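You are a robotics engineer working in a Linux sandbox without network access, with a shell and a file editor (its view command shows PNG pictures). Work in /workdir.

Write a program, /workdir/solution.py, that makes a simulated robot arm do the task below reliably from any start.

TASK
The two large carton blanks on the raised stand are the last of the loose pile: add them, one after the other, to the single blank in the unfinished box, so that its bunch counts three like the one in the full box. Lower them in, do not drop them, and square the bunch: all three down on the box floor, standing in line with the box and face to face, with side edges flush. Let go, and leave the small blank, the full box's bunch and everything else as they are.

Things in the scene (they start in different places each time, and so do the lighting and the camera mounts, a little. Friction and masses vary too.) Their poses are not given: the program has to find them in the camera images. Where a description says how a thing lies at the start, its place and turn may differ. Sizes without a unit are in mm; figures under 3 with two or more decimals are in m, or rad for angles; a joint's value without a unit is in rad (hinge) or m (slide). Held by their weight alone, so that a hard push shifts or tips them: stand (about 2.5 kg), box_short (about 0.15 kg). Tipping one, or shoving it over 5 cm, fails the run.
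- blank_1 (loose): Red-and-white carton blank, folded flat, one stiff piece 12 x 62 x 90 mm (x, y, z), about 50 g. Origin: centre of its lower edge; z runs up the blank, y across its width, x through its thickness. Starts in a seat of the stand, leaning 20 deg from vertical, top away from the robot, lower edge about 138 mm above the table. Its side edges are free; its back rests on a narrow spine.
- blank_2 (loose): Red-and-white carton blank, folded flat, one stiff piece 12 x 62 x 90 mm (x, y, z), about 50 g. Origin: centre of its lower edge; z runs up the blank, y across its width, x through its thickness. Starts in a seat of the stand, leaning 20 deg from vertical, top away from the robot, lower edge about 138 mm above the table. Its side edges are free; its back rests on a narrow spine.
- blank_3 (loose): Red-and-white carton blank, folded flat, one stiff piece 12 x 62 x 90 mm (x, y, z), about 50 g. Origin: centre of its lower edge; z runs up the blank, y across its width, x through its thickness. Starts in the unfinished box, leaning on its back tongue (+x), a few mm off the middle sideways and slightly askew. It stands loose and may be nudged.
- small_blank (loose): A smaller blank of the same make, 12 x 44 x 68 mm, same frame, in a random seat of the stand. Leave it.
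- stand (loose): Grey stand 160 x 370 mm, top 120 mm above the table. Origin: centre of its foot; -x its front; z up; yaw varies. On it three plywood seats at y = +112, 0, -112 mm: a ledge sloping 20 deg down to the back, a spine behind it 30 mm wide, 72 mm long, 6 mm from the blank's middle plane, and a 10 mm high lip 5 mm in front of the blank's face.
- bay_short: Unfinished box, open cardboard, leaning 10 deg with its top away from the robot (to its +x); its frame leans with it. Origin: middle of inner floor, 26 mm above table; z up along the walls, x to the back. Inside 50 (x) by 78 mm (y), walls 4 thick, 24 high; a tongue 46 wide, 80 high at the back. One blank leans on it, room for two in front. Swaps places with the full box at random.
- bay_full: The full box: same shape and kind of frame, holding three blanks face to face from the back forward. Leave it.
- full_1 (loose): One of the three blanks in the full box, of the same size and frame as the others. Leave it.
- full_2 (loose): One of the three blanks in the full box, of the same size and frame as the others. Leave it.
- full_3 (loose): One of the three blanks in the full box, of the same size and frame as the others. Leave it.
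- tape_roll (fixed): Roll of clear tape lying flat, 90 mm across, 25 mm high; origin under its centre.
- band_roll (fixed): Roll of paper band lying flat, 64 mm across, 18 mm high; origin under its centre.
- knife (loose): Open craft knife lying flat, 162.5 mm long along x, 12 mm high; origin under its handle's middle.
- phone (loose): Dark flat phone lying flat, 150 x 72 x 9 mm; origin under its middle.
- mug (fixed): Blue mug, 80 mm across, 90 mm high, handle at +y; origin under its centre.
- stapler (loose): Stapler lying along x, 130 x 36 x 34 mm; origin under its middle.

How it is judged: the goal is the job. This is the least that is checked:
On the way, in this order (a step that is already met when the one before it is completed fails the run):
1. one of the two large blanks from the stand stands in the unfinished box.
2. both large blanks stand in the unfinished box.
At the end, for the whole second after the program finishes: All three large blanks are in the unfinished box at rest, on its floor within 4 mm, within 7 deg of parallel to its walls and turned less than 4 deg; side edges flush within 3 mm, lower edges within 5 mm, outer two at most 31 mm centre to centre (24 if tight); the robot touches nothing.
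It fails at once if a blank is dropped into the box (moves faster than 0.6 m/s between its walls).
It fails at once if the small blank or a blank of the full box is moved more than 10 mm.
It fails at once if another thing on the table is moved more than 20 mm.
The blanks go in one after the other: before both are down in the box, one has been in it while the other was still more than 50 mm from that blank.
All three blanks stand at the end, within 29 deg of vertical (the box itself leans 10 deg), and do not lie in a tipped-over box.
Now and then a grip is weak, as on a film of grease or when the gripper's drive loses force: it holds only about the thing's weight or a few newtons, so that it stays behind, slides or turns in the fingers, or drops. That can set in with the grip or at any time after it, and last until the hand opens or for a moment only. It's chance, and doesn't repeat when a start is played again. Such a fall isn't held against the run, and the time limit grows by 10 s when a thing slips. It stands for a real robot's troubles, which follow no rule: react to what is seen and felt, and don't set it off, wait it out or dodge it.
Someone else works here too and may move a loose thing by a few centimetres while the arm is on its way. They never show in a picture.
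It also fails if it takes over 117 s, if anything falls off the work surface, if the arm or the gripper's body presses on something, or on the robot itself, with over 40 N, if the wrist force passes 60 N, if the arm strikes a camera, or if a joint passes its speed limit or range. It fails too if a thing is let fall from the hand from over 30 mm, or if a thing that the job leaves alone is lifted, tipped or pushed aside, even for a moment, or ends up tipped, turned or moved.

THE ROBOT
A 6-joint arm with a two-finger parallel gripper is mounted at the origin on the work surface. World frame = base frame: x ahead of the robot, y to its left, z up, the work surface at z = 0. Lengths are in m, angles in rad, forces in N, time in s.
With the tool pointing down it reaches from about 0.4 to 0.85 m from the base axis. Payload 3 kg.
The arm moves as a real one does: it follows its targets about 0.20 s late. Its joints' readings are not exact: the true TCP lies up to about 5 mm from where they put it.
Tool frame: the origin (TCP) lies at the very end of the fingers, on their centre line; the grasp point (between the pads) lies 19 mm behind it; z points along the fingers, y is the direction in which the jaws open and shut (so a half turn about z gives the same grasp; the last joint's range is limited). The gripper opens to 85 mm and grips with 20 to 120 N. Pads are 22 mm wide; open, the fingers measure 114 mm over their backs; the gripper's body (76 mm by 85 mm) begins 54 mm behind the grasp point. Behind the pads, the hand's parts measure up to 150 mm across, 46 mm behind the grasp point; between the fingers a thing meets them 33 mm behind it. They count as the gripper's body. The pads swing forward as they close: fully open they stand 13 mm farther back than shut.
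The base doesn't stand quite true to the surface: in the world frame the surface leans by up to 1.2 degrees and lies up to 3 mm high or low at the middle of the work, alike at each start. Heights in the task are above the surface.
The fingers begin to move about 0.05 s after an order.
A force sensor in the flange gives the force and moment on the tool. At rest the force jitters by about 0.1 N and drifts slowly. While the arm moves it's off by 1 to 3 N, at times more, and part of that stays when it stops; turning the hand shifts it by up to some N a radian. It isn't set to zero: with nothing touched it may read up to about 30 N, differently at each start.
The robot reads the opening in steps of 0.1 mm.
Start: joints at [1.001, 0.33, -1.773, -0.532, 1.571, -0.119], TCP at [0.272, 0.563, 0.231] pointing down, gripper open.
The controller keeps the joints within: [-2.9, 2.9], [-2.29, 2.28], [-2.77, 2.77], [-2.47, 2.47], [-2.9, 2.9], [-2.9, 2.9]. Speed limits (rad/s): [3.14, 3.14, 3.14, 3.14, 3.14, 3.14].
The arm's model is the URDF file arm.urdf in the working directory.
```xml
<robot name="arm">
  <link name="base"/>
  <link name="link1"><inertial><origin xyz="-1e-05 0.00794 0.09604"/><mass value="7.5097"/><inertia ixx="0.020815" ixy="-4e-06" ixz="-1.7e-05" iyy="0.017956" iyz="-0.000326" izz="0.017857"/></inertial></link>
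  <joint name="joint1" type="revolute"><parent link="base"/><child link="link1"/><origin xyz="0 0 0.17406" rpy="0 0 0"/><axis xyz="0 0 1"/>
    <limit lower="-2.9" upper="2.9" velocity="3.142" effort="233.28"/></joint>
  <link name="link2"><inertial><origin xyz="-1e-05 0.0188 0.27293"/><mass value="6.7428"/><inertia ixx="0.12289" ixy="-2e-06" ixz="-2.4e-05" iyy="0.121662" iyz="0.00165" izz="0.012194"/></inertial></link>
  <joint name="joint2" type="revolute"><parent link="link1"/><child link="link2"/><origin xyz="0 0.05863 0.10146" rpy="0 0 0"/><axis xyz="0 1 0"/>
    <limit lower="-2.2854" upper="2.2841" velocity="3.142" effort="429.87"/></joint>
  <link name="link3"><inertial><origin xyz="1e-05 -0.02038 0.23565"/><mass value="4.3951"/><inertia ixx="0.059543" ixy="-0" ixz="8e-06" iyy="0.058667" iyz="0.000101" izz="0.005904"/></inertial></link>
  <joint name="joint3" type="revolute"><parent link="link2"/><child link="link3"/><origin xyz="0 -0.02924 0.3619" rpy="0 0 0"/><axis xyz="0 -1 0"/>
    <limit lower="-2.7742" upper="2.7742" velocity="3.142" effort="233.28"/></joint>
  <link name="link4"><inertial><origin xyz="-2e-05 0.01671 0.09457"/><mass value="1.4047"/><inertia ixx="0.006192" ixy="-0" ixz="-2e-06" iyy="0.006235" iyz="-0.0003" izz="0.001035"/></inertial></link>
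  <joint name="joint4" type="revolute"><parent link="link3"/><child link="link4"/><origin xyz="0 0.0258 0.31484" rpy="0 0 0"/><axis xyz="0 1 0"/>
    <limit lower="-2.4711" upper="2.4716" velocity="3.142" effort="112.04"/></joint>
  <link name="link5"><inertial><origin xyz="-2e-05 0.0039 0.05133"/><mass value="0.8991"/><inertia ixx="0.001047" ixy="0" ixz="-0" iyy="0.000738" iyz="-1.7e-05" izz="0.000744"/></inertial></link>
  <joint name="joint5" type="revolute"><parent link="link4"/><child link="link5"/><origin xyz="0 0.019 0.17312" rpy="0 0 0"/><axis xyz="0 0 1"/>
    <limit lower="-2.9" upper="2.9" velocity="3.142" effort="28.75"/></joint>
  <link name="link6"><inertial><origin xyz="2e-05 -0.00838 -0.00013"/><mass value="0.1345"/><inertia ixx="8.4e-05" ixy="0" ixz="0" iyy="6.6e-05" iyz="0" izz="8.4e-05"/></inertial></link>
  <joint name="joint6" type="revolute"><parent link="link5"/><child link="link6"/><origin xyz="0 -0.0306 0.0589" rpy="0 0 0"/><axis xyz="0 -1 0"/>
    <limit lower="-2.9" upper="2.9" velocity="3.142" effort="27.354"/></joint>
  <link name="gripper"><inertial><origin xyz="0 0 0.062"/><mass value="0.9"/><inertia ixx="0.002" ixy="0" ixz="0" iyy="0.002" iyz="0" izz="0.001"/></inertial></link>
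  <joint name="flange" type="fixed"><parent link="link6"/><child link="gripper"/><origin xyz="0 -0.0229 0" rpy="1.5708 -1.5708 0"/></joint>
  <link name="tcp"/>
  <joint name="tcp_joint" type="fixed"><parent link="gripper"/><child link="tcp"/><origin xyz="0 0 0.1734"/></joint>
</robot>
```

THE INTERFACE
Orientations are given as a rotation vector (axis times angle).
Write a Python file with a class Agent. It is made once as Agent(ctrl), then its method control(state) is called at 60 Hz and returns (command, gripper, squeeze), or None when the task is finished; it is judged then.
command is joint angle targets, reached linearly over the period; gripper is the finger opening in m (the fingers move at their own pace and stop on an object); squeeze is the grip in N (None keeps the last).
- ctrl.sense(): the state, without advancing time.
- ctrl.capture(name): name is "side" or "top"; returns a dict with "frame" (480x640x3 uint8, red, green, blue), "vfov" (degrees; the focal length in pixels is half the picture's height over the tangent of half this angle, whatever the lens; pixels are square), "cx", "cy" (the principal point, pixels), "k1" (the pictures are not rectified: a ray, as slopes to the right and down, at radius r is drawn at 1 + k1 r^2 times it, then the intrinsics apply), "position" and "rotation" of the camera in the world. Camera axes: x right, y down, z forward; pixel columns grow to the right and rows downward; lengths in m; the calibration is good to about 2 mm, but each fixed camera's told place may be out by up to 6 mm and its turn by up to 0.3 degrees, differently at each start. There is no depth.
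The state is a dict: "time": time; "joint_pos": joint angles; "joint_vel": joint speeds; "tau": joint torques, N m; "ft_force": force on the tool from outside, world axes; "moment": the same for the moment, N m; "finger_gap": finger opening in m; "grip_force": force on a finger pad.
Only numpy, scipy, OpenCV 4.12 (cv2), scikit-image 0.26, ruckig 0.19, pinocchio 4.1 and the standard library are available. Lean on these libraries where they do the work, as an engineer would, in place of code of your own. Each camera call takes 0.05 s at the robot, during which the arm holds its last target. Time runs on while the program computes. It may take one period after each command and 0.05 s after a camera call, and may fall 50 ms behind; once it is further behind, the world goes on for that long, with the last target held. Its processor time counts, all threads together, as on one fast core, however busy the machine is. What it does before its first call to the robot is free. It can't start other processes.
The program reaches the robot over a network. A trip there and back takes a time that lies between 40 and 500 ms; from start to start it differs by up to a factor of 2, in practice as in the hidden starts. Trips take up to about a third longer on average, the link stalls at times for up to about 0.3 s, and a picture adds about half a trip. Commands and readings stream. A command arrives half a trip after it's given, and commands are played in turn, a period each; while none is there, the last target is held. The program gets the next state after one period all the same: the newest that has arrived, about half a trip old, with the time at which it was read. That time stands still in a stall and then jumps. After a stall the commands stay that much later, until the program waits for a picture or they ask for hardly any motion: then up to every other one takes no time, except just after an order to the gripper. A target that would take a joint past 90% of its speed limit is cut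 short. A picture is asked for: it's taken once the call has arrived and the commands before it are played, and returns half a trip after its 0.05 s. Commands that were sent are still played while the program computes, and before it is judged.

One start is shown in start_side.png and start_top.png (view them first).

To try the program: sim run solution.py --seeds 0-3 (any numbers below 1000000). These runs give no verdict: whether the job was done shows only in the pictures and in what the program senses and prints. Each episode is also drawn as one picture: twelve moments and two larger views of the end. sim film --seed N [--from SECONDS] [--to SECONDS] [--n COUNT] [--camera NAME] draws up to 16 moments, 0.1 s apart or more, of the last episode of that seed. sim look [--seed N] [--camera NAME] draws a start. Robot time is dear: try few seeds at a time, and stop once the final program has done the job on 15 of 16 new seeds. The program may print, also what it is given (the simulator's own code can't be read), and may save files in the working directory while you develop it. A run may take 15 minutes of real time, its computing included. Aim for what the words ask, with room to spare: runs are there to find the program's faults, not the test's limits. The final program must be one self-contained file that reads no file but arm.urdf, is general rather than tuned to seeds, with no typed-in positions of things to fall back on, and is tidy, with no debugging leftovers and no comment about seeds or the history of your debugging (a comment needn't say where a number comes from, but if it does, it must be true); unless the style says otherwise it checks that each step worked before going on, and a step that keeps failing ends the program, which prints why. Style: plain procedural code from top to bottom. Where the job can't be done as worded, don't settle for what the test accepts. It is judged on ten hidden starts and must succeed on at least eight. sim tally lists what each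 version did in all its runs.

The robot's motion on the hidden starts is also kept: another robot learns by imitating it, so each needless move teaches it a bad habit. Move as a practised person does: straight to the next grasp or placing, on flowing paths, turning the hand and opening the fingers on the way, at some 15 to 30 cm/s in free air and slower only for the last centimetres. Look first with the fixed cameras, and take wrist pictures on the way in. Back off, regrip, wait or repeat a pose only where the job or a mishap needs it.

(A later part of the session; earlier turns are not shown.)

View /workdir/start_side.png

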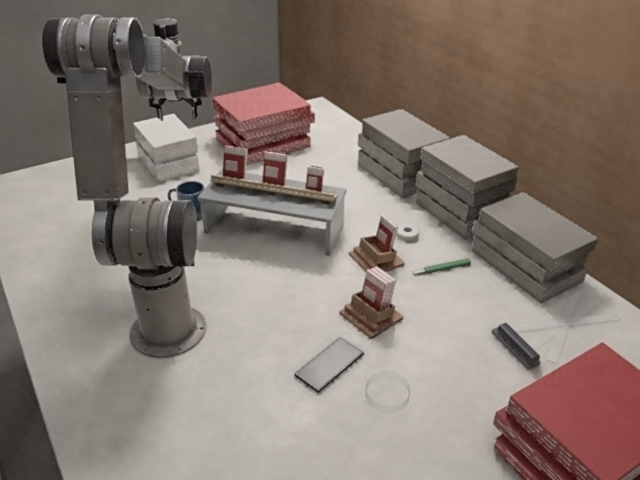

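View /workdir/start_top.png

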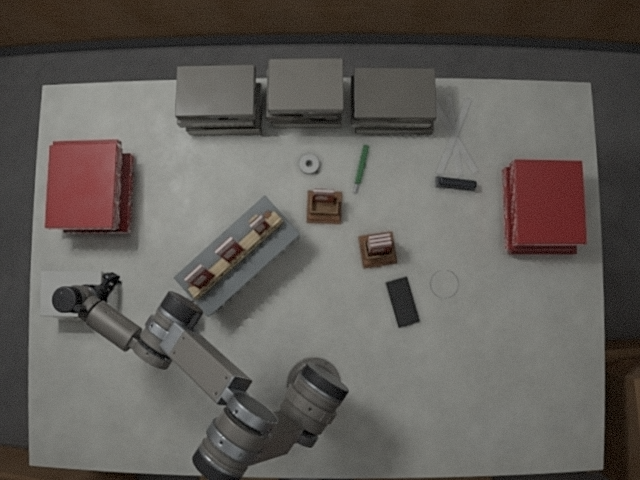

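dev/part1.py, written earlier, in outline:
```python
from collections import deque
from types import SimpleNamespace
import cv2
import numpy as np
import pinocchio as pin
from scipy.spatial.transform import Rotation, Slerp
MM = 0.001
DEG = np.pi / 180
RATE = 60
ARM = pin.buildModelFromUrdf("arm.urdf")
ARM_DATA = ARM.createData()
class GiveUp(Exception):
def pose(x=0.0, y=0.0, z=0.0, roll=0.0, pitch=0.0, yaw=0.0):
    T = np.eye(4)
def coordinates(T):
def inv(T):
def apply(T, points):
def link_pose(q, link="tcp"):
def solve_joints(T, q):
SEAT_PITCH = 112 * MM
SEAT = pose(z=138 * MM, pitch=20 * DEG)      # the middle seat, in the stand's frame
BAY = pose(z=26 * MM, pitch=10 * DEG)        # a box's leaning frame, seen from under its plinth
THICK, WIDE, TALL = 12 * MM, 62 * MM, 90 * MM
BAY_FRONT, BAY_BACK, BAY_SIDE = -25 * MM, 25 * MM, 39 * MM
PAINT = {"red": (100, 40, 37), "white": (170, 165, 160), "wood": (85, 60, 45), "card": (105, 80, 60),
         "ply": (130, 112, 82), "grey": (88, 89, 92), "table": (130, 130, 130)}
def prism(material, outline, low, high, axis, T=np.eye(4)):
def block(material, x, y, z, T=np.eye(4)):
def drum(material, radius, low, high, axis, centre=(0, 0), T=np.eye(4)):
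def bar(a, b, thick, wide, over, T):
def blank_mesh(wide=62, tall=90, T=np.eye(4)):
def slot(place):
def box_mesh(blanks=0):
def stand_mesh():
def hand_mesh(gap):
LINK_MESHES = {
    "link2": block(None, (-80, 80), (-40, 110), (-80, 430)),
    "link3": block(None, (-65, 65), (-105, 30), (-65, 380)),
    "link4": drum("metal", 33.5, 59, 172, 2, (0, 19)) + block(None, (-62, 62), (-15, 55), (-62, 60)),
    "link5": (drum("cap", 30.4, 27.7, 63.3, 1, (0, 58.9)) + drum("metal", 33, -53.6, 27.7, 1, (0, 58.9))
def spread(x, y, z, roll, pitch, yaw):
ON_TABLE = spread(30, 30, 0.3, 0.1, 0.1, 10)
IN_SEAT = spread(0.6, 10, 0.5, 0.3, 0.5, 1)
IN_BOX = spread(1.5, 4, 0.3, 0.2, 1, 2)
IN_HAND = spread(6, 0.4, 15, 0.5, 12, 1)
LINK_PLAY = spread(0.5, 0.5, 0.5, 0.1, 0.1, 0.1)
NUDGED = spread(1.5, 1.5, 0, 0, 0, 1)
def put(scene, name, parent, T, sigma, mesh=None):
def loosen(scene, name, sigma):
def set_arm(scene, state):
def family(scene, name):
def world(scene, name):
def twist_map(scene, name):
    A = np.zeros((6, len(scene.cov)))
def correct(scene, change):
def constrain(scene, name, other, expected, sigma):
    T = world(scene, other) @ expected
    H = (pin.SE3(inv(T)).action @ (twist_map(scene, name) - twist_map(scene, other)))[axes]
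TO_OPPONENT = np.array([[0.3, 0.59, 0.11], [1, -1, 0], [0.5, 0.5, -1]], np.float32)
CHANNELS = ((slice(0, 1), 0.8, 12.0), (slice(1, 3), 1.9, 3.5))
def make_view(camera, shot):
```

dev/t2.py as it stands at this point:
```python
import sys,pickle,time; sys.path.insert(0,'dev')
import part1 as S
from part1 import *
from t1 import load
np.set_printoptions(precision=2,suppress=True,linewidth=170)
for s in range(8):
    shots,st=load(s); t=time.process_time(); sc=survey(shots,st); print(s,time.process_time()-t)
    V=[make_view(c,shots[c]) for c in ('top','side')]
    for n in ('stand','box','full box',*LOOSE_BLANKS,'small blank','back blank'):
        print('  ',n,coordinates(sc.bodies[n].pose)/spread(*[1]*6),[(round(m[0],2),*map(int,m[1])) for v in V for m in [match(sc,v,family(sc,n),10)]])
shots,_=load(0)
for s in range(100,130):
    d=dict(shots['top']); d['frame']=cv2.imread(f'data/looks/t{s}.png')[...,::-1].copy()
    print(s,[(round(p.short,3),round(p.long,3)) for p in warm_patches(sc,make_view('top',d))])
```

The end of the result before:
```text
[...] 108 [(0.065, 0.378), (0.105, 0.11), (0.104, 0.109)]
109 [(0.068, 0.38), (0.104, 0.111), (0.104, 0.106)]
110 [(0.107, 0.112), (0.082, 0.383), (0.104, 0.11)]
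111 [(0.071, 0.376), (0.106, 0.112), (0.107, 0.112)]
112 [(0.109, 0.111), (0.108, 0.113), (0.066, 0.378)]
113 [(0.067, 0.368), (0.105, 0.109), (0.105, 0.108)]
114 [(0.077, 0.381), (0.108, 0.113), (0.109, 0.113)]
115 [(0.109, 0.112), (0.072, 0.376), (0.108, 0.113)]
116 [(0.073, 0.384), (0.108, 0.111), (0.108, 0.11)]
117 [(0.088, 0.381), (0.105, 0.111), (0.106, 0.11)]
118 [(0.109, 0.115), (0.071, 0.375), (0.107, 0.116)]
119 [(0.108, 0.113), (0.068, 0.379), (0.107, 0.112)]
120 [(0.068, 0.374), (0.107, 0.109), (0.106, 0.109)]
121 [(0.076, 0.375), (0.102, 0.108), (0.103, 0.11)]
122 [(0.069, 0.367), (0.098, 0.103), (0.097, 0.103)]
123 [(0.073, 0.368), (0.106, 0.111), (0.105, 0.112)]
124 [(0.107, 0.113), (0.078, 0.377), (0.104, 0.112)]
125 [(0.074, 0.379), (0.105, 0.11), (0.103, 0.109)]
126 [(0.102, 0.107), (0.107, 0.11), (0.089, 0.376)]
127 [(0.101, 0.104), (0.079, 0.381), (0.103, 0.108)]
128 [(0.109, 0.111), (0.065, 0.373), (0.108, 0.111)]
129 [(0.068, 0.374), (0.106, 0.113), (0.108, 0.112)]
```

```bash
cd /workdir; sed -i 's/^IN_SEAT = .*/IN_SEAT = spread(0.6, 10, 0.5, 0.1, 0.4, 0.5)/; s/^IN_BOX = .*/IN_BOX = spread(1.5, 4, 0.3, 0.1, 1, 2)/' dev/part1.py; cat > dev/part2.py <<'E'


# ---------------------------------------------------------------- moving the arm
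# These functions are generators: each command that they yield takes one control period.

FAST, BRISK, SLOW, CREEP = 0.28, 0.14, 0.05, 0.008     # m/s
TURN_RATE = 0.9                                        # rad/s
OPEN, SHUT = 0.085, 0.045
SQUEEZE, LIGHT_SQUEEZE = 30.0, 20.0
BUMP, TOUCH = 12.0, 2.5                                # N


def command(robot):
    return robot.target, robot.opening, robot.squeeze


def wait(robot, seconds):
    for _ in range(round(seconds * RATE)):
        yield command(robot)


def hand_pose(robot, scene):
    """Where the current joint target puts the hand."""
    return link_pose(robot.target + scene.bodies["joints"].pose) @ scene.bodies["tcp"].pose


def joints_for(scene, T, near):
    offsets = scene.bodies["joints"].pose
    q = solve_joints(T @ inv(scene.bodies["tcp"].pose), near + offsets)
    return None if q is None else q - offsets


def path(start, legs, easing):
    """One pose a period along straight legs (pose, speed), averaged over easing seconds so that
    the start, the corners and the end are smooth."""
    poses, times = [start], [0.0]
    for T, speed in legs:
        step = inv(poses[-1]) @ T
        times.append(times[-1] + max(np.linalg.norm(step[:3, 3]) / speed,
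                                     np.linalg.norm(pin.log3(step[:3, :3])) / TURN_RATE, 1e-3))
        poses.append(T)
    knots = np.array([np.r_[T[:3, 3], pin.log3(start[:3, :3].T @ T[:3, :3])] for T in poses])
    kernel = np.hanning(round(easing * RATE))
    ticks = np.arange(2 - len(kernel), np.ceil(times[-1] * RATE) + len(kernel) - 1) / RATE
    samples = np.transpose([np.convolve(np.interp(ticks, times, k), kernel / kernel.sum(), "valid") for k in knots.T])
    for sample in samples:
        yield pin.SE3(start[:3, :3] @ pin.exp3(sample[3:]), sample[:3]).homogeneous


def force_change(robot):
    """The force now less the force a moment ago, which takes out the sensor's slow offsets."""
    forces = np.array([state["ft_force"] for state in robot.history])
    return forces[-2:].mean(axis=0) - forces[:10].mean(axis=0)


def gripping(robot):
    return abs(robot.history[-1]["finger_gap"] - WIDE) < 5 * MM


def move(robot, scene, legs, easing=0.5, holding=False, feel=False):
    """Follow the legs. Returns None at their end, or earlier "lost" if the held blank is gone, or
    "contact" if the hand meets something; with feel, a light upward push counts as contact."""
    for T in path(hand_pose(robot, scene), legs, easing):
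        q = joints_for(scene, T, robot.target)
        if q is None:
            raise GiveUp("the hand's path leaves the arm's reach")
        robot.target = q
        yield command(robot)
        if holding and not gripping(robot):
            return "lost"
        push = force_change(robot)
        if np.linalg.norm(push) > BUMP or (feel and push[2] > TOUCH):
            robot.target = robot.history[-3]["joint_pos"]
            return "contact"
    return None


def set_fingers(robot, opening, squeeze=None):
    """Open or close the fingers, and wait until they have moved and come to rest."""
    robot.opening, robot.squeeze = opening, squeeze or robot.squeeze
    before = robot.history[-1]["finger_gap"]
    for _ in range(round(1.5 * RATE)):
        yield command(robot)
        now, earlier = robot.history[-1], robot.history[-6]
        moved = abs(now["finger_gap"] - before) > 4 * MM
        if moved and now["time"] - earlier["time"] > 0.05 and abs(now["finger_gap"] - earlier["finger_gap"]) < 0.3 * MM:
            return


def look(robot, scene, *cameras):
    """Let the arm come to rest and take a picture with each camera."""
    yield from wait(robot, 0.25)
    views = [make_view(camera, robot.ctrl.capture(camera)) for camera in cameras]
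    state = robot.ctrl.sense()
    robot.history.extend([state] * robot.history.maxlen)
    set_arm(scene, state)
    return views


# ---------------------------------------------------------------- the job

POINT_DOWN = pose(roll=np.pi)
# The hand in a blank's frame. It leans 10 deg to the front, which leaves it upright at the box,
# and the pads end 1.5 mm short of the blank's back.
GRASP = pose(x=-5.4 * MM, z=50 * MM, pitch=-10 * DEG) @ POINT_DOWN
ABOVE = pose(z=-50 * MM)       # from a grasp back to where the open fingers are well over the blank
ROW_TOP = 0.226                # height of the blanks on the stand
UNKNOWN = np.inf


def raised(T, height):
    return pose(z=height) @ T


def at_height(scene, T, height):
    """T moved straight up or down to a height above the surface."""
    return raised(T, height - (inv(world(scene, "surface")) @ T)[2, 3])


def between(a, b, share):
    return pin.SE3.Interpolate(pin.SE3(a), pin.SE3(b), share).homogeneous


def edge_of_stand(scene, high, low):
    """On the way from high, over the stand, to low: the first pose, still high, that is clear of the seats."""
    to_stand = inv(world(scene, "stand"))
    level = raised(low, high[2, 3] - low[2, 3])
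    for share in np.linspace(0, 1, 41):
        T = between(high, level, share)
        x, y, _ = (to_stand @ T)[:3, 3]
        if np.hypot(x - 15 * MM, max(abs(y) - SEAT_PITCH - WIDE / 2, 0)) > 0.11:
            break
    return T


def in_bay(scene, name):
    """A blank's coordinates in the unfinished box."""
    return coordinates(inv(world(scene, "box") @ BAY) @ world(scene, name))


def in_hand(scene, name):
    return inv(world(scene, "tcp")) @ world(scene, name)


def hand_for(scene, name, T):
    """The hand's pose that puts the held blank at T in the unfinished box."""
    return world(scene, "box") @ BAY @ T @ inv(in_hand(scene, name))


def stands_in_box(scene, name):
    x, y, z, roll, pitch, yaw = in_bay(scene, name)
    return (BAY_FRONT < x < BAY_BACK and abs(y) < 12 * MM and abs(z) < 4 * MM
            and abs(pitch) < 18 * DEG and abs(yaw) < 15 * DEG)


def way_in(scene, bunch):
    """Where, in the bay's frame, the next blank can go down freely: in line with the bunch, just before it."""
    x, y, _, _, _, yaw = in_bay(scene, bunch[-1])
    face = x - THICK / 2 - abs(yaw) * WIDE / 2
    return pose(x=max(face - THICK / 2 - 6 * MM, (face + BAY_FRONT) / 2), y=np.clip(y, -4.5 * MM, 4.5 * MM))


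def see_box(scene, side):
    """Bring the boxes' rough poses up to date and return the job for their fine fit."""
    follow(scene, side, "full box")
    if follow(scene, side, "box") < SEEN:
        raise GiveUp("I have lost sight of the unfinished box")
    return side, family(scene, "box")


def see_held(scene, side, name):
    """Measure the held blank and the box in one picture. Returns False if the blank is not in the hand."""
    box_job = see_box(scene, side)
    before = scene.bodies[name].pose
    pads = pose(z=-22 * MM)
    swings = [pads @ pose(pitch=angle * DEG) @ inv(pads) @ before for angle in range(-32, 33, 8)]
    score, shift = match(scene, side, [name], 14)
    if score < 0.8 or np.abs(shift).max() > 1:
        score = search(scene, side, name, swings, 14, IN_HAND)
    else:
        put(scene, name, "tcp", before, IN_HAND)
    if score < SEEN:
        return False
    refine(scene, [box_job, (side, family(scene, "tcp"))])
    slip = coordinates(inv(before) @ scene.bodies[name].pose)
    DEBUG(scene, 'held', name, score, slip)
    if np.all(np.abs(slip[[0, 2, 4]]) < (5 * MM, 5 * MM, 4 * DEG)):
        constrain(scene, name, "tcp", before, spread(1.5, UNKNOWN, 1.2, UNKNOWN, 0.8, UNKNOWN))
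    else:
        print(f"The {name} has slipped in the fingers.")
    return True


def take(robot, scene, name):
    """Go down over a blank and grip it. Returns whether the fingers hold it."""
    grasp = world(scene, name) @ GRASP
    if (yield from move(robot, scene, [(grasp @ pose(z=-10 * MM), BRISK), (grasp, SLOW)], 0.4)):
        return False
    yield from wait(robot, 0.1)
    yield from set_fingers(robot, SHUT, SQUEEZE)
    if not gripping(robot):
        return False
    scene.q = robot.target
    x, _, z, _, pitch, yaw = coordinates(inv(POINT_DOWN) @ in_hand(scene, name))
    put(scene, name, "tcp", POINT_DOWN @ pose(x, 0, z, 0, pitch, yaw), IN_HAND)
    return True


def let_go(robot, scene, name, parent, sigma):
    scene.q = robot.target
    put(scene, name, parent, inv(world(scene, parent)) @ world(scene, name), sigma)
    yield from set_fingers(robot, OPEN)


def fetch(robot, scene, name, first):
    """From wherever the open hand is, grip a blank on the stand. Returns whether that worked."""
    here, above = hand_pose(robot, scene), world(scene, name) @ GRASP @ ABOVE
    high = at_height(scene, above, ROW_TOP + 25 * MM)
    legs = [(high, FAST), (above, BRISK)]
    if first:
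        legs.insert(0, (at_height(scene, between(here, above, 0.4), ROW_TOP + 35 * MM), FAST))
    else:
        clear = here @ ABOVE
        legs = [(clear, BRISK), (edge_of_stand(scene, high, clear), FAST)] + legs
    if (yield from move(robot, scene, legs)):
        raise GiveUp("the hand met something on its way to the stand")
    side, *top = yield from look(robot, scene, *(("side", "top") if first else ("side",)))
    follow(scene, side, "stand")
    jobs = [(side, family(scene, "stand")), (side, ["tcp"])] + [(view, WRIST) for view in top]
    refine(scene, jobs)
    DEBUG(scene, 'fetch', name)
    grasp = world(scene, name) @ GRASP
    if np.linalg.norm((inv(hand_pose(robot, scene)) @ grasp)[:2, 3]) > 4 * MM:
        yield from move(robot, scene, [(grasp @ ABOVE, BRISK)], 0.3)
    return (yield from take(robot, scene, name))


def carry(robot, scene, name, bunch):
    """Lift the held blank out of its seat and bring it over the box."""
    here = hand_pose(robot, scene)
    over = hand_for(scene, name, way_in(scene, bunch) @ pose(z=TALL + 20 * MM))
    out = here @ pose(z=-35 * MM)
    high = at_height(scene, out, ROW_TOP + 75 * MM)
    legs = [(out, BRISK), (high, FAST), (edge_of_stand(scene, high, over), FAST), (over, FAST)]
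    return (yield from move(robot, scene, legs, holding=True))


def lower(robot, scene, name, bunch):
    """Lower the held blank to the box floor, just before the bunch."""
    entry = way_in(scene, bunch)
    at = [hand_for(scene, name, entry @ pose(z=z * MM)) for z in (TALL / MM + 10, 30, 4, -3)]
    legs = [(at[0], BRISK), (at[1], BRISK), (at[2], 1.5 * SLOW), (at[3], CREEP)]
    return (yield from move(robot, scene, legs, 0.4, holding=True, feel=True))


def close_up(robot, scene, name, bunch):
    """Slide the held blank back until the bunch is tight against the tongue."""
    x, y, _, _, _, _ = in_bay(scene, name)
    end = pose(x=slot(len(bunch))[0, 3] + 0.7 * MM, y=way_in(scene, bunch)[1, 3])
    legs = [(hand_for(scene, name, pose(x + 1 * MM, y, 0.8 * MM)), SLOW),
            (hand_for(scene, name, end @ pose(z=0.5 * MM)), 0.4 * SLOW)]
    yield from move(robot, scene, legs, 0.3, holding=True)
    yield from wait(robot, 0.2)


def add_blank(robot, scene, name, bunch, first):
    if not (yield from fetch(robot, scene, name, first)):
        raise GiveUp("grip failed")
    r = yield from carry(robot, scene, name, bunch)
    side, = yield from look(robot, scene, "side")
    if r or not see_held(scene, side, name):
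        yield from look(robot, scene, "top")
        raise GiveUp(f"carry {r}")
    r = yield from lower(robot, scene, name, bunch)
    side, = yield from look(robot, scene, "side")
    DEBUG(scene, 'lowered ' + str(r), name)
    if not see_held(scene, side, name) or not stands_in_box(scene, name):
        yield from look(robot, scene, "top")
        raise GiveUp(f"lower {r}")
    DEBUG(scene, 'seen', name)
    if r == "contact":
        constrain(scene, name, "box", BAY, spread(UNKNOWN, UNKNOWN, 0.3, UNKNOWN, UNKNOWN, UNKNOWN))
    DEBUG(scene, 'floor', name)
    yield from close_up(robot, scene, name, bunch)
    yield from let_go(robot, scene, name, "box", IN_BOX)
    for place, blank in enumerate(bunch + [name]):
        put(scene, blank, "box", BAY @ slot(place) @ pose(y=in_bay(scene, blank)[1]), IN_BOX)


def square(robot, scene, bunch):
    """Close the pads once over the side edges of all three blanks, and lift the hand away."""
    y = np.clip(np.mean([in_bay(scene, name)[1] for name in bunch]), -5 * MM, 5 * MM)
    pinch = world(scene, "box") @ BAY @ slot(1) @ pose(x=3.5 * MM, y=y, z=50 * MM, pitch=-10 * DEG) @ POINT_DOWN
    yield from move(robot, scene, [(pinch, SLOW)], 0.3)
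    yield from wait(robot, 0.1)
    yield from set_fingers(robot, SHUT, LIGHT_SQUEEZE)
    print('pinch gap', robot.history[-1]['finger_gap'])
    yield from set_fingers(robot, OPEN)
    yield from move(robot, scene, [(pinch @ ABOVE, BRISK), (pinch @ ABOVE @ ABOVE, FAST)])
    for place, name in enumerate(bunch):
        put(scene, name, "box", BAY @ slot(place) @ pose(y=y), IN_BOX)
    side, = yield from look(robot, scene, "side")
    refine(scene, [see_box(scene, side)])
    DEBUG(scene, 'end', name)


def job(robot):
    shots = {camera: robot.ctrl.capture(camera) for camera in ("top", "side")}
    scene = survey(shots, robot.ctrl.sense())
    bunch = ["back blank"]
    for name in LOOSE_BLANKS:
        yield from add_blank(robot, scene, name, bunch, len(bunch) == 1)
        bunch.append(name)
    yield from square(robot, scene, bunch)


class Agent:
    def __init__(self, ctrl):
        state = ctrl.sense()
        self.robot = SimpleNamespace(ctrl=ctrl, history=deque([state] * 30, maxlen=30),
                                     target=state["joint_pos"], opening=OPEN, squeeze=SQUEEZE)
        self.commands = job(self.robot)

    def control(self, state):
        self.robot.history.append(state)
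        try:
            return next(self.commands, None)
        except GiveUp as reason:
            print(f"Stopped: {reason}.")
            return None
E
cat > dev/shim.py <<'E'


import pickle, copy
np.set_printoptions(precision=1, suppress=True, linewidth=170)
LOG = dict(ticks=[], shots=[], snaps=[])
U = spread(1, 1, 1, 1, 1, 1)
def DEBUG(scene, tag, name, score=None, slip=None):
    t = LOG['ticks'][-1][0]['time'] if LOG['ticks'] else 0
    LOG['snaps'].append((tag, name, len(LOG['shots']), {n: (b.parent, b.pose.copy()) for n, b in scene.bodies.items()}, scene.q, scene.cov.copy()))
    if tag == 'held': print(f'{t:.1f} held', round(score, 2), 'slip', slip / U, 'bay', in_bay(scene, name) / U); return
    if tag == 'fetch': print(f'{t:.1f} fetch', coordinates(inv(world(scene,'tcp')) @ world(scene, name) @ GRASP) / U, 'stand', coordinates(scene.bodies['stand'].pose)[[0,1,5]] / U[[0,1,5]], 'box', coordinates(scene.bodies['box'].pose)[[0,1,5]] / U[[0,1,5]]); return
    if tag == 'end':
        for n in family(scene, 'box')[1:]: print(f'{t:.1f} end', n, in_bay(scene, n) / U)
        print('box', coordinates(scene.bodies['box'].pose) / U); return
    print(f'{t:.1f}', tag, in_bay(scene, name) / U, 'hand', coordinates(inv(GRASP) @ inv(in_hand(scene, name))) / U, 'box', coordinates(scene.bodies['box'].pose)[[0,1,5]] / U[[0,1,5]])
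class Spy:
    def __init__(s, c): s.c = c
    def sense(s): return s.c.sense()
    def capture(s, n):
        d = s.c.capture(n); LOG['shots'].append((n, d, s.c.sense())); return d
Base = Agent
class Agent(Base):
    def __init__(s, c): Base.__init__(s, Spy(c))
    def control(s, st):
        LOG['ticks'].append([st, None]); r = None
        try: r = Base.control(s, st)
        finally:
            LOG['ticks'][-1][1] = r
            if r is None:
                f = f"data/r_{abs(LOG['shots'][0][1]['position'][0]) * 1e5:.0f}.pkl"; print(f); pickle.dump(LOG, open(f, 'wb'))
        return r
E
cat dev/part1.py dev/part2.py dev/shim.py > try.py; sim run try.py --seeds 0-1
```

```text
seed 0: ran (11.07 s, 2.45 s of it while the program computed)
  peaks (forces smoothed over 0.04 s; joint_speed as a share of its limit): {'wrist_N': 10.91, 'joint_speed': 0.3}
  printed:
    4.5 fetch [ 1.2 -0.3 50.8 -0.2 -0.1  0.1] stand [ 13.5 360.9  40.6] box [-23.7 -19.1 -16.6]
    Stopped: carry contact.
    data/r_32713.pkl
seed 1: ran (18.02 s, 3.54 s of it while the program computed)
  peaks (forces smoothed over 0.04 s; joint_speed as a share of its limit): {'wrist_N': 31.82, 'joint_speed': 0.26}
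  printed:
    5.0 fetch [ 1.6 -1.  49.8 -0.1 -0.  -0.2] stand [-72.3 193.9  16.1] box [  -4.9 -117.4   -6.6]
    11.2 held 0.76 slip [-1.1  0.   1.2 -0.3 -0.1 -0.5] bay [  1.   -0.1 111.5  -0.2   0.1  -0.7]
    14.2 lowered contact [ 2.3 -2.2  1.1 -0.1 -0.4  0. ] hand [ 0.9  0.5  1.1  0.5 -0.1 -0.4] box [  -5.5 -117.9   -6.5]
    The box has been moved.
    14.2 held 0.68 slip [-1.7 -0.   0.5  0.6  0.4  1.3] bay [ 5.2 -3.3 -0.2  0.4  0.2  2.4]
    14.2 seen [ 5.4 -3.1 -0.3  0.4  0.1  2.4] hand [ 1.9  0.1  1.8 -0.4  0.3  0.7] box [  -8.4 -117.2   -7.9]
    14.2 floor [ 5.2 -3.4 -0.   0.4  0.1  2.4] hand [ 2.  -0.   1.9 -0.4  0.2  0.7] box [  -8.3 -117.1   -7.9]
    Stopped: the hand met something on its way to the stand.
    data/r_30890.pkl
seed 0 drawn, picture: /workdir/pics/film_10_0.png
seed 1 drawn, picture: /workdir/pics/film_10_1.png
2 run
```

```bash
cd /workdir; cat > dev/ticks.py <<'E'
import sys,pickle; sys.path.insert(0,'dev')
from part1 import *
np.set_printoptions(precision=1,suppress=True,linewidth=190)
L=pickle.load(open(f'data/r_{sys.argv[1]}.pkl','rb')); a,b=map(float,sys.argv[2:4]); k=int(sys.argv[4]) if len(sys.argv)>4 else 3
f0=None
for st,r in L['ticks'][::k]:
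    if a<=st['time']<=b and r is not None:
        if f0 is None: f0=st['ft_force']
        print(f"{st['time']:.2f}",'cmd',link_pose(r[0])[:3,3]*1000,'is',link_pose(st['joint_pos'])[:3,3]*1000,'F',st['ft_force']-f0,f"gap {r[1]*1000:.0f} {st['finger_gap']*1000:.1f} {st['grip_force']:.1f}")
E
python3 dev/ticks.py 32713 5.5 11 4; echo; python3 dev/ticks.py 30890 12.5 18 3
```

View /workdir/pics/film_10_1.png

```text
5.90 cmd [505.7 457.9 244.4] is [505.3 457.6 244.1] F [0. 0. 0.] gap 85 85.0 0.0
5.97 cmd [505.6 457.8 243.8] is [505.6 457.9 244.4] F [ 0.3 -0.1  0.3] gap 85 85.0 0.0
6.02 cmd [505.2 457.6 241. ] is [505.6 457.9 244.4] F [ 0.2  0.3 -0.1] gap 85 85.0 0.0
6.10 cmd [504.5 457.2 235.3] is [505.6 457.9 244.4] F [0.3 0.4 0.1] gap 85 85.0 0.0
6.17 cmd [503.4 456.6 227. ] is [505.6 457.9 244.4] F [-0.1  0.2  0.1] gap 85 85.0 0.0
6.23 cmd [502.3 456.  218. ] is [505.6 457.9 244.4] F [0.2 0.1 0. ] gap 85 85.0 0.0
6.30 cmd [501.2 455.3 209.9] is [505.6 457.9 244.4] F [ 0.2  0.1 -0.1] gap 85 85.0 0.0
6.37 cmd [500.4 454.8 203.5] is [505.9 458.1 244.6] F [ 0.3 -0.2 -0.2] gap 85 85.0 0.0
6.42 cmd [499.8 454.5 199.1] is [506.8 458.7 245.2] F [-0.6 -0.2 -0.4] gap 85 85.0 0.0
6.50 cmd [499.5 454.2 196.3] is [507.4 459.1 243.1] F [ 0.1 -0.1  1.2] gap 85 85.0 0.0
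6.57 cmd [499.2 454.  194.6] is [506.3 458.3 236.5] F [-0.1 -0.2  0. ] gap 85 85.0 0.0
6.63 cmd [499.1 454.  193.9] is [505.2 457.1 228.5] F [0.5 0.3 0.1] gap 85 85.0 0.0
6.69 cmd [499.1 454.  193.8] is [504.3 456.4 221.6] F [1.9 0.3 0. ] gap 85 85.0 0.0
6.78 cmd [499.1 454.  193.8] is [503.3 455.5 212.8] F [ 0.3 -0.1 -0. ] gap 85 85.0 0.0
6.83 cmd [499.1 454.  193.8] is [502.4 454.9 207.4] F [ 0.8 -0.1 -0.5] gap 45 85.0 0.0
6.90 cmd [499.1 454.  193.8] is [501.6 454.2 202.5] F [ 0.3 -0.4  1.8] gap 45 85.0 0.0
6.97 cmd [499.1 454.  193.8] is [501.  453.8 199.1] F [ 0.1 -0.3 -0.2] gap 45 85.0 0.0
7.02 cmd [499.1 454.  193.8] is [500.7 453.6 197.3] F [ 0.5 -0.2 -0.6] gap 45 85.0 0.0
7.11 cmd [499.1 454.  193.8] is [500.4 453.3 195.4] F [0.1 0.6 0.1] gap 45 85.0 0.0
7.16 cmd [499.1 454.  193.8] is [500.3 453.2 194.9] F [0.6 0.5 0.6] gap 45 83.6 0.0
7.23 cmd [499.1 454.  193.8] is [500.2 453.2 194.4] F [1.1 0.8 0.1] gap 45 73.9 0.0
7.30 cmd [499.1 454.  193.8] is [500.1 453.1 194.2] F [ 2.2 -1.   0.1] gap 45 64.7 0.0
7.37 cmd [499.1 454.  193.8] is [500.2 453.3 194.4] F [-4.3 -4.4  7.3] gap 45 61.5 33.5
7.42 cmd [499.1 454.  193.8] is [500.2 453.3 194.4] F [-4.3 -4.5  7.8] gap 45 61.5 33.7
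7.50 cmd [499.1 454.  194. ] is [500.2 453.3 194.3] F [-4.  -4.8  8.3] gap 45 61.5 33.7
7.57 cmd [499.3 454.1 195.1] is [500.2 453.3 194.3] F [-4.  -4.6  8.4] gap 45 61.5 33.7
7.63 cmd [499.7 454.4 198.2] is [500.2 453.3 194.3] F [-4.  -4.6  8.4] gap 45 61.5 33.7
7.69 cmd [500.5 454.9 203.8] is [500.2 453.3 194.4] F [-3.6 -4.3  8.2] gap 45 61.5 33.7
7.76 cmd [501.5 455.6 211.8] is [500.2 453.3 194.3] F [-3.9 -4.4  8.1] gap 45 61.5 33.7
7.83 cmd [502.5 456.3 222.2] is [500.2 453.3 194.3] F [-4.2 -4.5  8.4] gap 45 61.5 33.7
7.90 cmd [503.2 456.9 235.2] is [500.2 453.3 194.3] F [-4.1 -4.4  8. ] gap 45 61.5 33.7
7.95 cmd [503.6 457.2 250.7] is [500.2 453.3 194.3] F [-3.8 -4.4  8.2] gap 45 61.5 33.7
8.03 cmd [503.9 456.8 267.7] is [500.2 453.2 194.3] F [-2.5 -3.8  9.8] gap 45 61.5 33.8
8.11 cmd [504.6 454.5 283.7] is [499.7 452.9 195.2] F [ 0.9  0.  -1.5] gap 45 61.5 33.0
8.17 cmd [506.5 448.2 295.9] is [500.  453.2 198. ] F [-0.1 -0.2 -2.6] gap 45 61.5 32.9
8.22 cmd [499.9 453.1 197. ] is [500.7 453.7 203. ] F [-0.2  0.4 -1.8] gap 45 61.5 32.9
8.30 cmd [499.9 453.1 197. ] is [502.2 454.7 215.1] F [ 1.1 -0.  -2. ] gap 45 61.5 32.9
8.37 cmd [499.9 453.1 197. ] is [503.1 455.4 227.1] F [ 0.5 -1.  -2.3] gap 45 61.5 32.9
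8.43 cmd [499.9 453.1 197. ] is [503.7 455.9 241.2] F [ 0.2 -0.8 -1.5] gap 45 61.5 32.9
8.94 cmd [499.9 453.1 197. ] is [500.7 453.9 203.6] F [-0.2 -0.5 -0.8] gap 45 61.5 32.9
9.02 cmd [499.9 453.1 197. ] is [500.4 453.7 200.9] F [-0.1 -0.3 -0.7] gap 45 61.5 32.9
9.08 cmd [499.9 453.1 197. ] is [500.2 453.5 199.5] F [-0.4 -0.5 -0.5] gap 45 61.5 32.9

12.51 cmd [ 559.8 -122.   129.5] is [ 569.4 -122.2  179.2] F [0. 0. 0.] gap 45 61.5 32.7
12.57 cmd [ 558.5 -121.8  122.6] is [ 569.  -122.3  177.4] F [ 0.3  0.1 -0.2] gap 45 61.5 32.7
12.60 cmd [ 557.3 -121.6  115.8] is [ 568.7 -122.4  175.8] F [-0.  -0.1 -0.2] gap 45 61.5 32.7
12.64 cmd [ 556.2 -121.5  109.4] is [ 568.2 -122.5  173.2] F [ 0.  -0.1 -0.2] gap 45 61.5 32.7
12.69 cmd [ 555.1 -121.3  103.7] is [ 567.3 -122.6  168.9] F [-0.1 -0.4 -0.7] gap 45 61.5 32.7
12.77 cmd [ 554.3 -121.2   98.7] is [ 565.8 -122.6  160.9] F [-0.4 -1.  -0.8] gap 45 61.5 32.7
12.80 cmd [ 553.5 -121.1   94.5] is [ 565.1 -122.6  156.9] F [ 0.5 -0.5 -1.2] gap 45 61.5 32.7
12.86 cmd [ 552.8 -121.    90.7] is [ 563.7 -122.5  149.6] F [-0.2 -0.3 -1.2] gap 45 61.5 32.7
12.92 cmd [ 552.2 -120.9   87. ] is [ 562.3 -122.4  142. ] F [ 0.5 -0.6 -0.5] gap 45 61.5 32.7
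12.96 cmd [ 551.5 -120.8   83.5] is [ 561.3 -122.3  136.4] F [ 1.  -0.1 -0.5] gap 45 61.5 32.7
12.99 cmd [ 550.9 -120.7   80.3] is [ 560.5 -122.2  132. ] F [ 0.6 -1.7 -1. ] gap 45 61.5 32.7
13.05 cmd [ 550.5 -120.7   77.9] is [ 559.1 -122.   124.2] F [-0.2  0.1 -1.1] gap 45 61.5 32.7
13.12 cmd [ 550.2 -120.6   76.2] is [ 557.6 -121.7  115.7] F [ 0.2 -0.2 -1.3] gap 45 61.5 32.7
13.16 cmd [ 550.  -120.6   75.3] is [ 556.6 -121.6  110.8] F [-0.9 -0.7 -1.5] gap 45 61.5 32.7
13.21 cmd [ 550.  -120.6   74.8] is [ 555.6 -121.5  105.3] F [ 0.4 -0.3 -0.1] gap 45 61.5 32.7
13.26 cmd [ 549.9 -120.6   74.4] is [ 554.7 -121.3  100.4] F [ 0.7  0.1 -1.8] gap 45 61.5 32.7
13.32 cmd [ 549.8 -120.6   74. ] is [ 553.7 -121.2   95.2] F [ 0.6  0.3 -1.1] gap 45 61.5 32.7
13.34 cmd [ 549.7 -120.5   73.6] is [ 553.3 -121.1   93.1] F [ 0.7 -0.9 -1.2] gap 45 61.5 32.7
13.42 cmd [ 549.7 -120.5   73.2] is [ 552.3 -120.9   87.4] F [-0.  -0.6 -1.4] gap 45 61.5 32.7
13.46 cmd [ 549.6 -120.5   72.8] is [ 551.7 -120.9   84.6] F [ 0.5 -0.3 -1.1] gap 45 61.5 32.7
13.52 cmd [ 549.5 -120.5   72.4] is [ 551.1 -120.8   81.3] F [ 0.2 -0.2 -1.6] gap 45 61.5 32.7
13.57 cmd [ 549.5 -120.5   72.1] is [ 550.7 -120.7   79.2] F [ 0.3 -1.  -1.6] gap 45 61.5 32.7
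13.62 cmd [ 549.4 -120.5   71.7] is [ 550.4 -120.7   77.6] F [-0.3 -0.7 -2.1] gap 45 61.5 32.7
13.65 cmd [ 549.3 -120.5   71.3] is [ 550.3 -120.6   76.8] F [ 0.7 -0.5 -1.8] gap 45 61.5 32.7
13.72 cmd [ 549.2 -120.5   70.9] is [ 550.1 -120.6   75.6] F [-0.4 -0.3 -1.9] gap 45 61.5 32.7
13.76 cmd [ 549.2 -120.5   70.5] is [ 550.  -120.6   75. ] F [ 0.3  0.  -1.6] gap 45 61.5 32.7
13.81 cmd [ 549.1 -120.4   70.1] is [ 549.9 -120.6   74.4] F [ 0.8 -0.5 -2. ] gap 45 61.5 32.7
13.85 cmd [ 549.  -120.4   69.7] is [ 549.8 -120.5   74. ] F [ 0.4  0.2 -2.1] gap 45 61.5 32.7
13.89 cmd [ 549.  -120.4   69.4] is [ 549.8 -120.5   73.6] F [ 0.1 -0.3 -2.2] gap 45 61.5 32.7
13.93 cmd [ 549.  -120.4   69.2] is [ 549.7 -120.5   73.2] F [-0. -0. -2.] gap 45 61.5 32.7
13.98 cmd [ 549.7 -120.5   73.2] is [ 549.9 -120.6   73.1] F [-0.4  0.6  3.9] gap 45 61.5 33.2
14.06 cmd [ 549.7 -120.5   73.2] is [ 550.2 -120.7   73. ] F [-0.5  1.1  9. ] gap 45 61.5 33.7
14.11 cmd [ 549.7 -120.5   73.2] is [ 550.4 -120.8   72.9] F [-0.9  0.9 12.5] gap 45 61.5 33.9
14.16 cmd [ 549.7 -120.5   73.2] is [ 550.6 -120.8   72.8] F [-1.6  1.9 16.2] gap 45 61.5 34.3
14.21 cmd [ 549.7 -120.5   73.2] is [ 550.8 -120.9   72.8] F [-2.   2.5 19.5] gap 45 61.5 34.6
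15.15 cmd [ 549.7 -120.5   73.2] is [ 551.2 -121.1   72.6] F [-2.1  1.5 30.7] gap 45 61.5 35.8
15.19 cmd [ 549.8 -120.5   73.2] is [ 551.2 -121.1   72.6] F [-2.1  1.5 30.9] gap 45 61.5 35.8
15.27 cmd [ 550.4 -120.5   73.2] is [ 551.2 -121.1   72.6] F [-2.2  1.7 31.2] gap 45 61.5 35.8
15.30 cmd [ 551.5 -120.4   73.2] is [ 551.2 -121.    72.6] F [-2.3  1.6 30.8] gap 45 61.5 35.8
15.36 cmd [ 552.6 -120.1   73.1] is [ 551.2 -121.1   72.6] F [-2.1  1.7 30.9] gap 45 61.5 35.8
15.42 cmd [ 553.4 -119.6   72.9] is [ 551.2 -121.1   72.6] F [-1.9  1.5 31. ] gap 45 61.5 35.8
15.45 cmd [ 553.8 -119.3   72.8] is [ 551.2 -121.1   72.6] F [-1.9  1.3 31. ] gap 45 61.5 35.8
15.51 cmd [ 554.  -119.1   72.7] is [ 551.2 -121.1   72.6] F [-2.1  1.8 31.1] gap 45 61.5 35.8
15.53 cmd [ 554.  -119.1   72.7] is [ 551.2 -121.1   72.6] F [-2.   1.6 30.8] gap 45 61.5 35.8
15.61 cmd [ 554.  -119.1   72.7] is [ 551.2 -121.1   72.6] F [-1.9  1.8 31. ] gap 45 61.5 35.8
15.66 cmd [ 554.  -119.1   72.7] is [ 551.2 -121.1   72.6] F [-1.9  1.7 31. ] gap 45 61.5 35.8
15.71 cmd [ 554.  -119.1   72.7] is [ 551.2 -121.1   72.6] F [ 0.1 -0.4 28. ] gap 45 61.5 35.7
15.76 cmd [ 554.  -119.1   72.7] is [ 551.2 -121.1   72.6] F [ 3.2 -0.5 25.6] gap 45 61.5 35.5
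15.81 cmd [ 554.  -119.1   72.7] is [ 551.3 -121.2   72.7] F [ 2.3  1.6 11.4] gap 85 61.5 34.1
15.84 cmd [ 554.  -119.1   72.7] is [ 551.3 -121.4   72.7] F [ 2.1  2.  11.2] gap 85 61.5 33.9
15.91 cmd [ 554.  -119.1   72.7] is [ 551.5 -121.7   72.6] F [ 1.3  3.9 14.9] gap 85 61.5 34.3
15.95 cmd [ 554.  -119.1   72.7] is [ 551.6 -121.9   72.6] F [ 1.5  3.2 17.2] gap 85 61.5 34.5
16.01 cmd [ 554.  -119.1   72.7] is [ 551.7 -121.9   72.6] F [ 1.2  1.5 19. ] gap 85 61.5 34.7
16.06 cmd [ 554.  -119.1   72.7] is [ 551.8 -121.9   72.5] F [ 1.   0.7 19.7] gap 85 61.5 34.8
16.11 cmd [ 554.  -119.1   72.7] is [ 551.8 -121.9   72.5] F [ 0.7  0.  20.8] gap 85 61.5 34.9
16.15 cmd [ 554.  -119.1   72.7] is [ 551.5 -121.9   72.1] F [-1.3 -0.3 -2.6] gap 85 63.9 0.0
16.21 cmd [ 554.  -119.1   72.7] is [ 551.3 -121.9   71.5] F [-0.9 -0.5 -0.9] gap 85 71.9 0.0
16.25 cmd [ 554.  -119.1   72.7] is [ 551.2 -121.9   71.3] F [-0.8 -0.4 -0.7] gap 85 77.6 0.0
16.31 cmd [ 554.  -119.1   72.7] is [ 551.2 -121.4   71.2] F [-0.3  0.  -0.8] gap 85 84.4 0.0
16.34 cmd [ 554.  -119.1   72.7] is [ 551.3 -121.    71.2] F [-0.1 -0.7 -0.7] gap 85 84.9 0.0
16.42 cmd [ 554.  -119.1   72.7] is [ 552.  -120.3   71.5] F [-0.1 -0.6 -0.6] gap 85 85.0 0.0
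```

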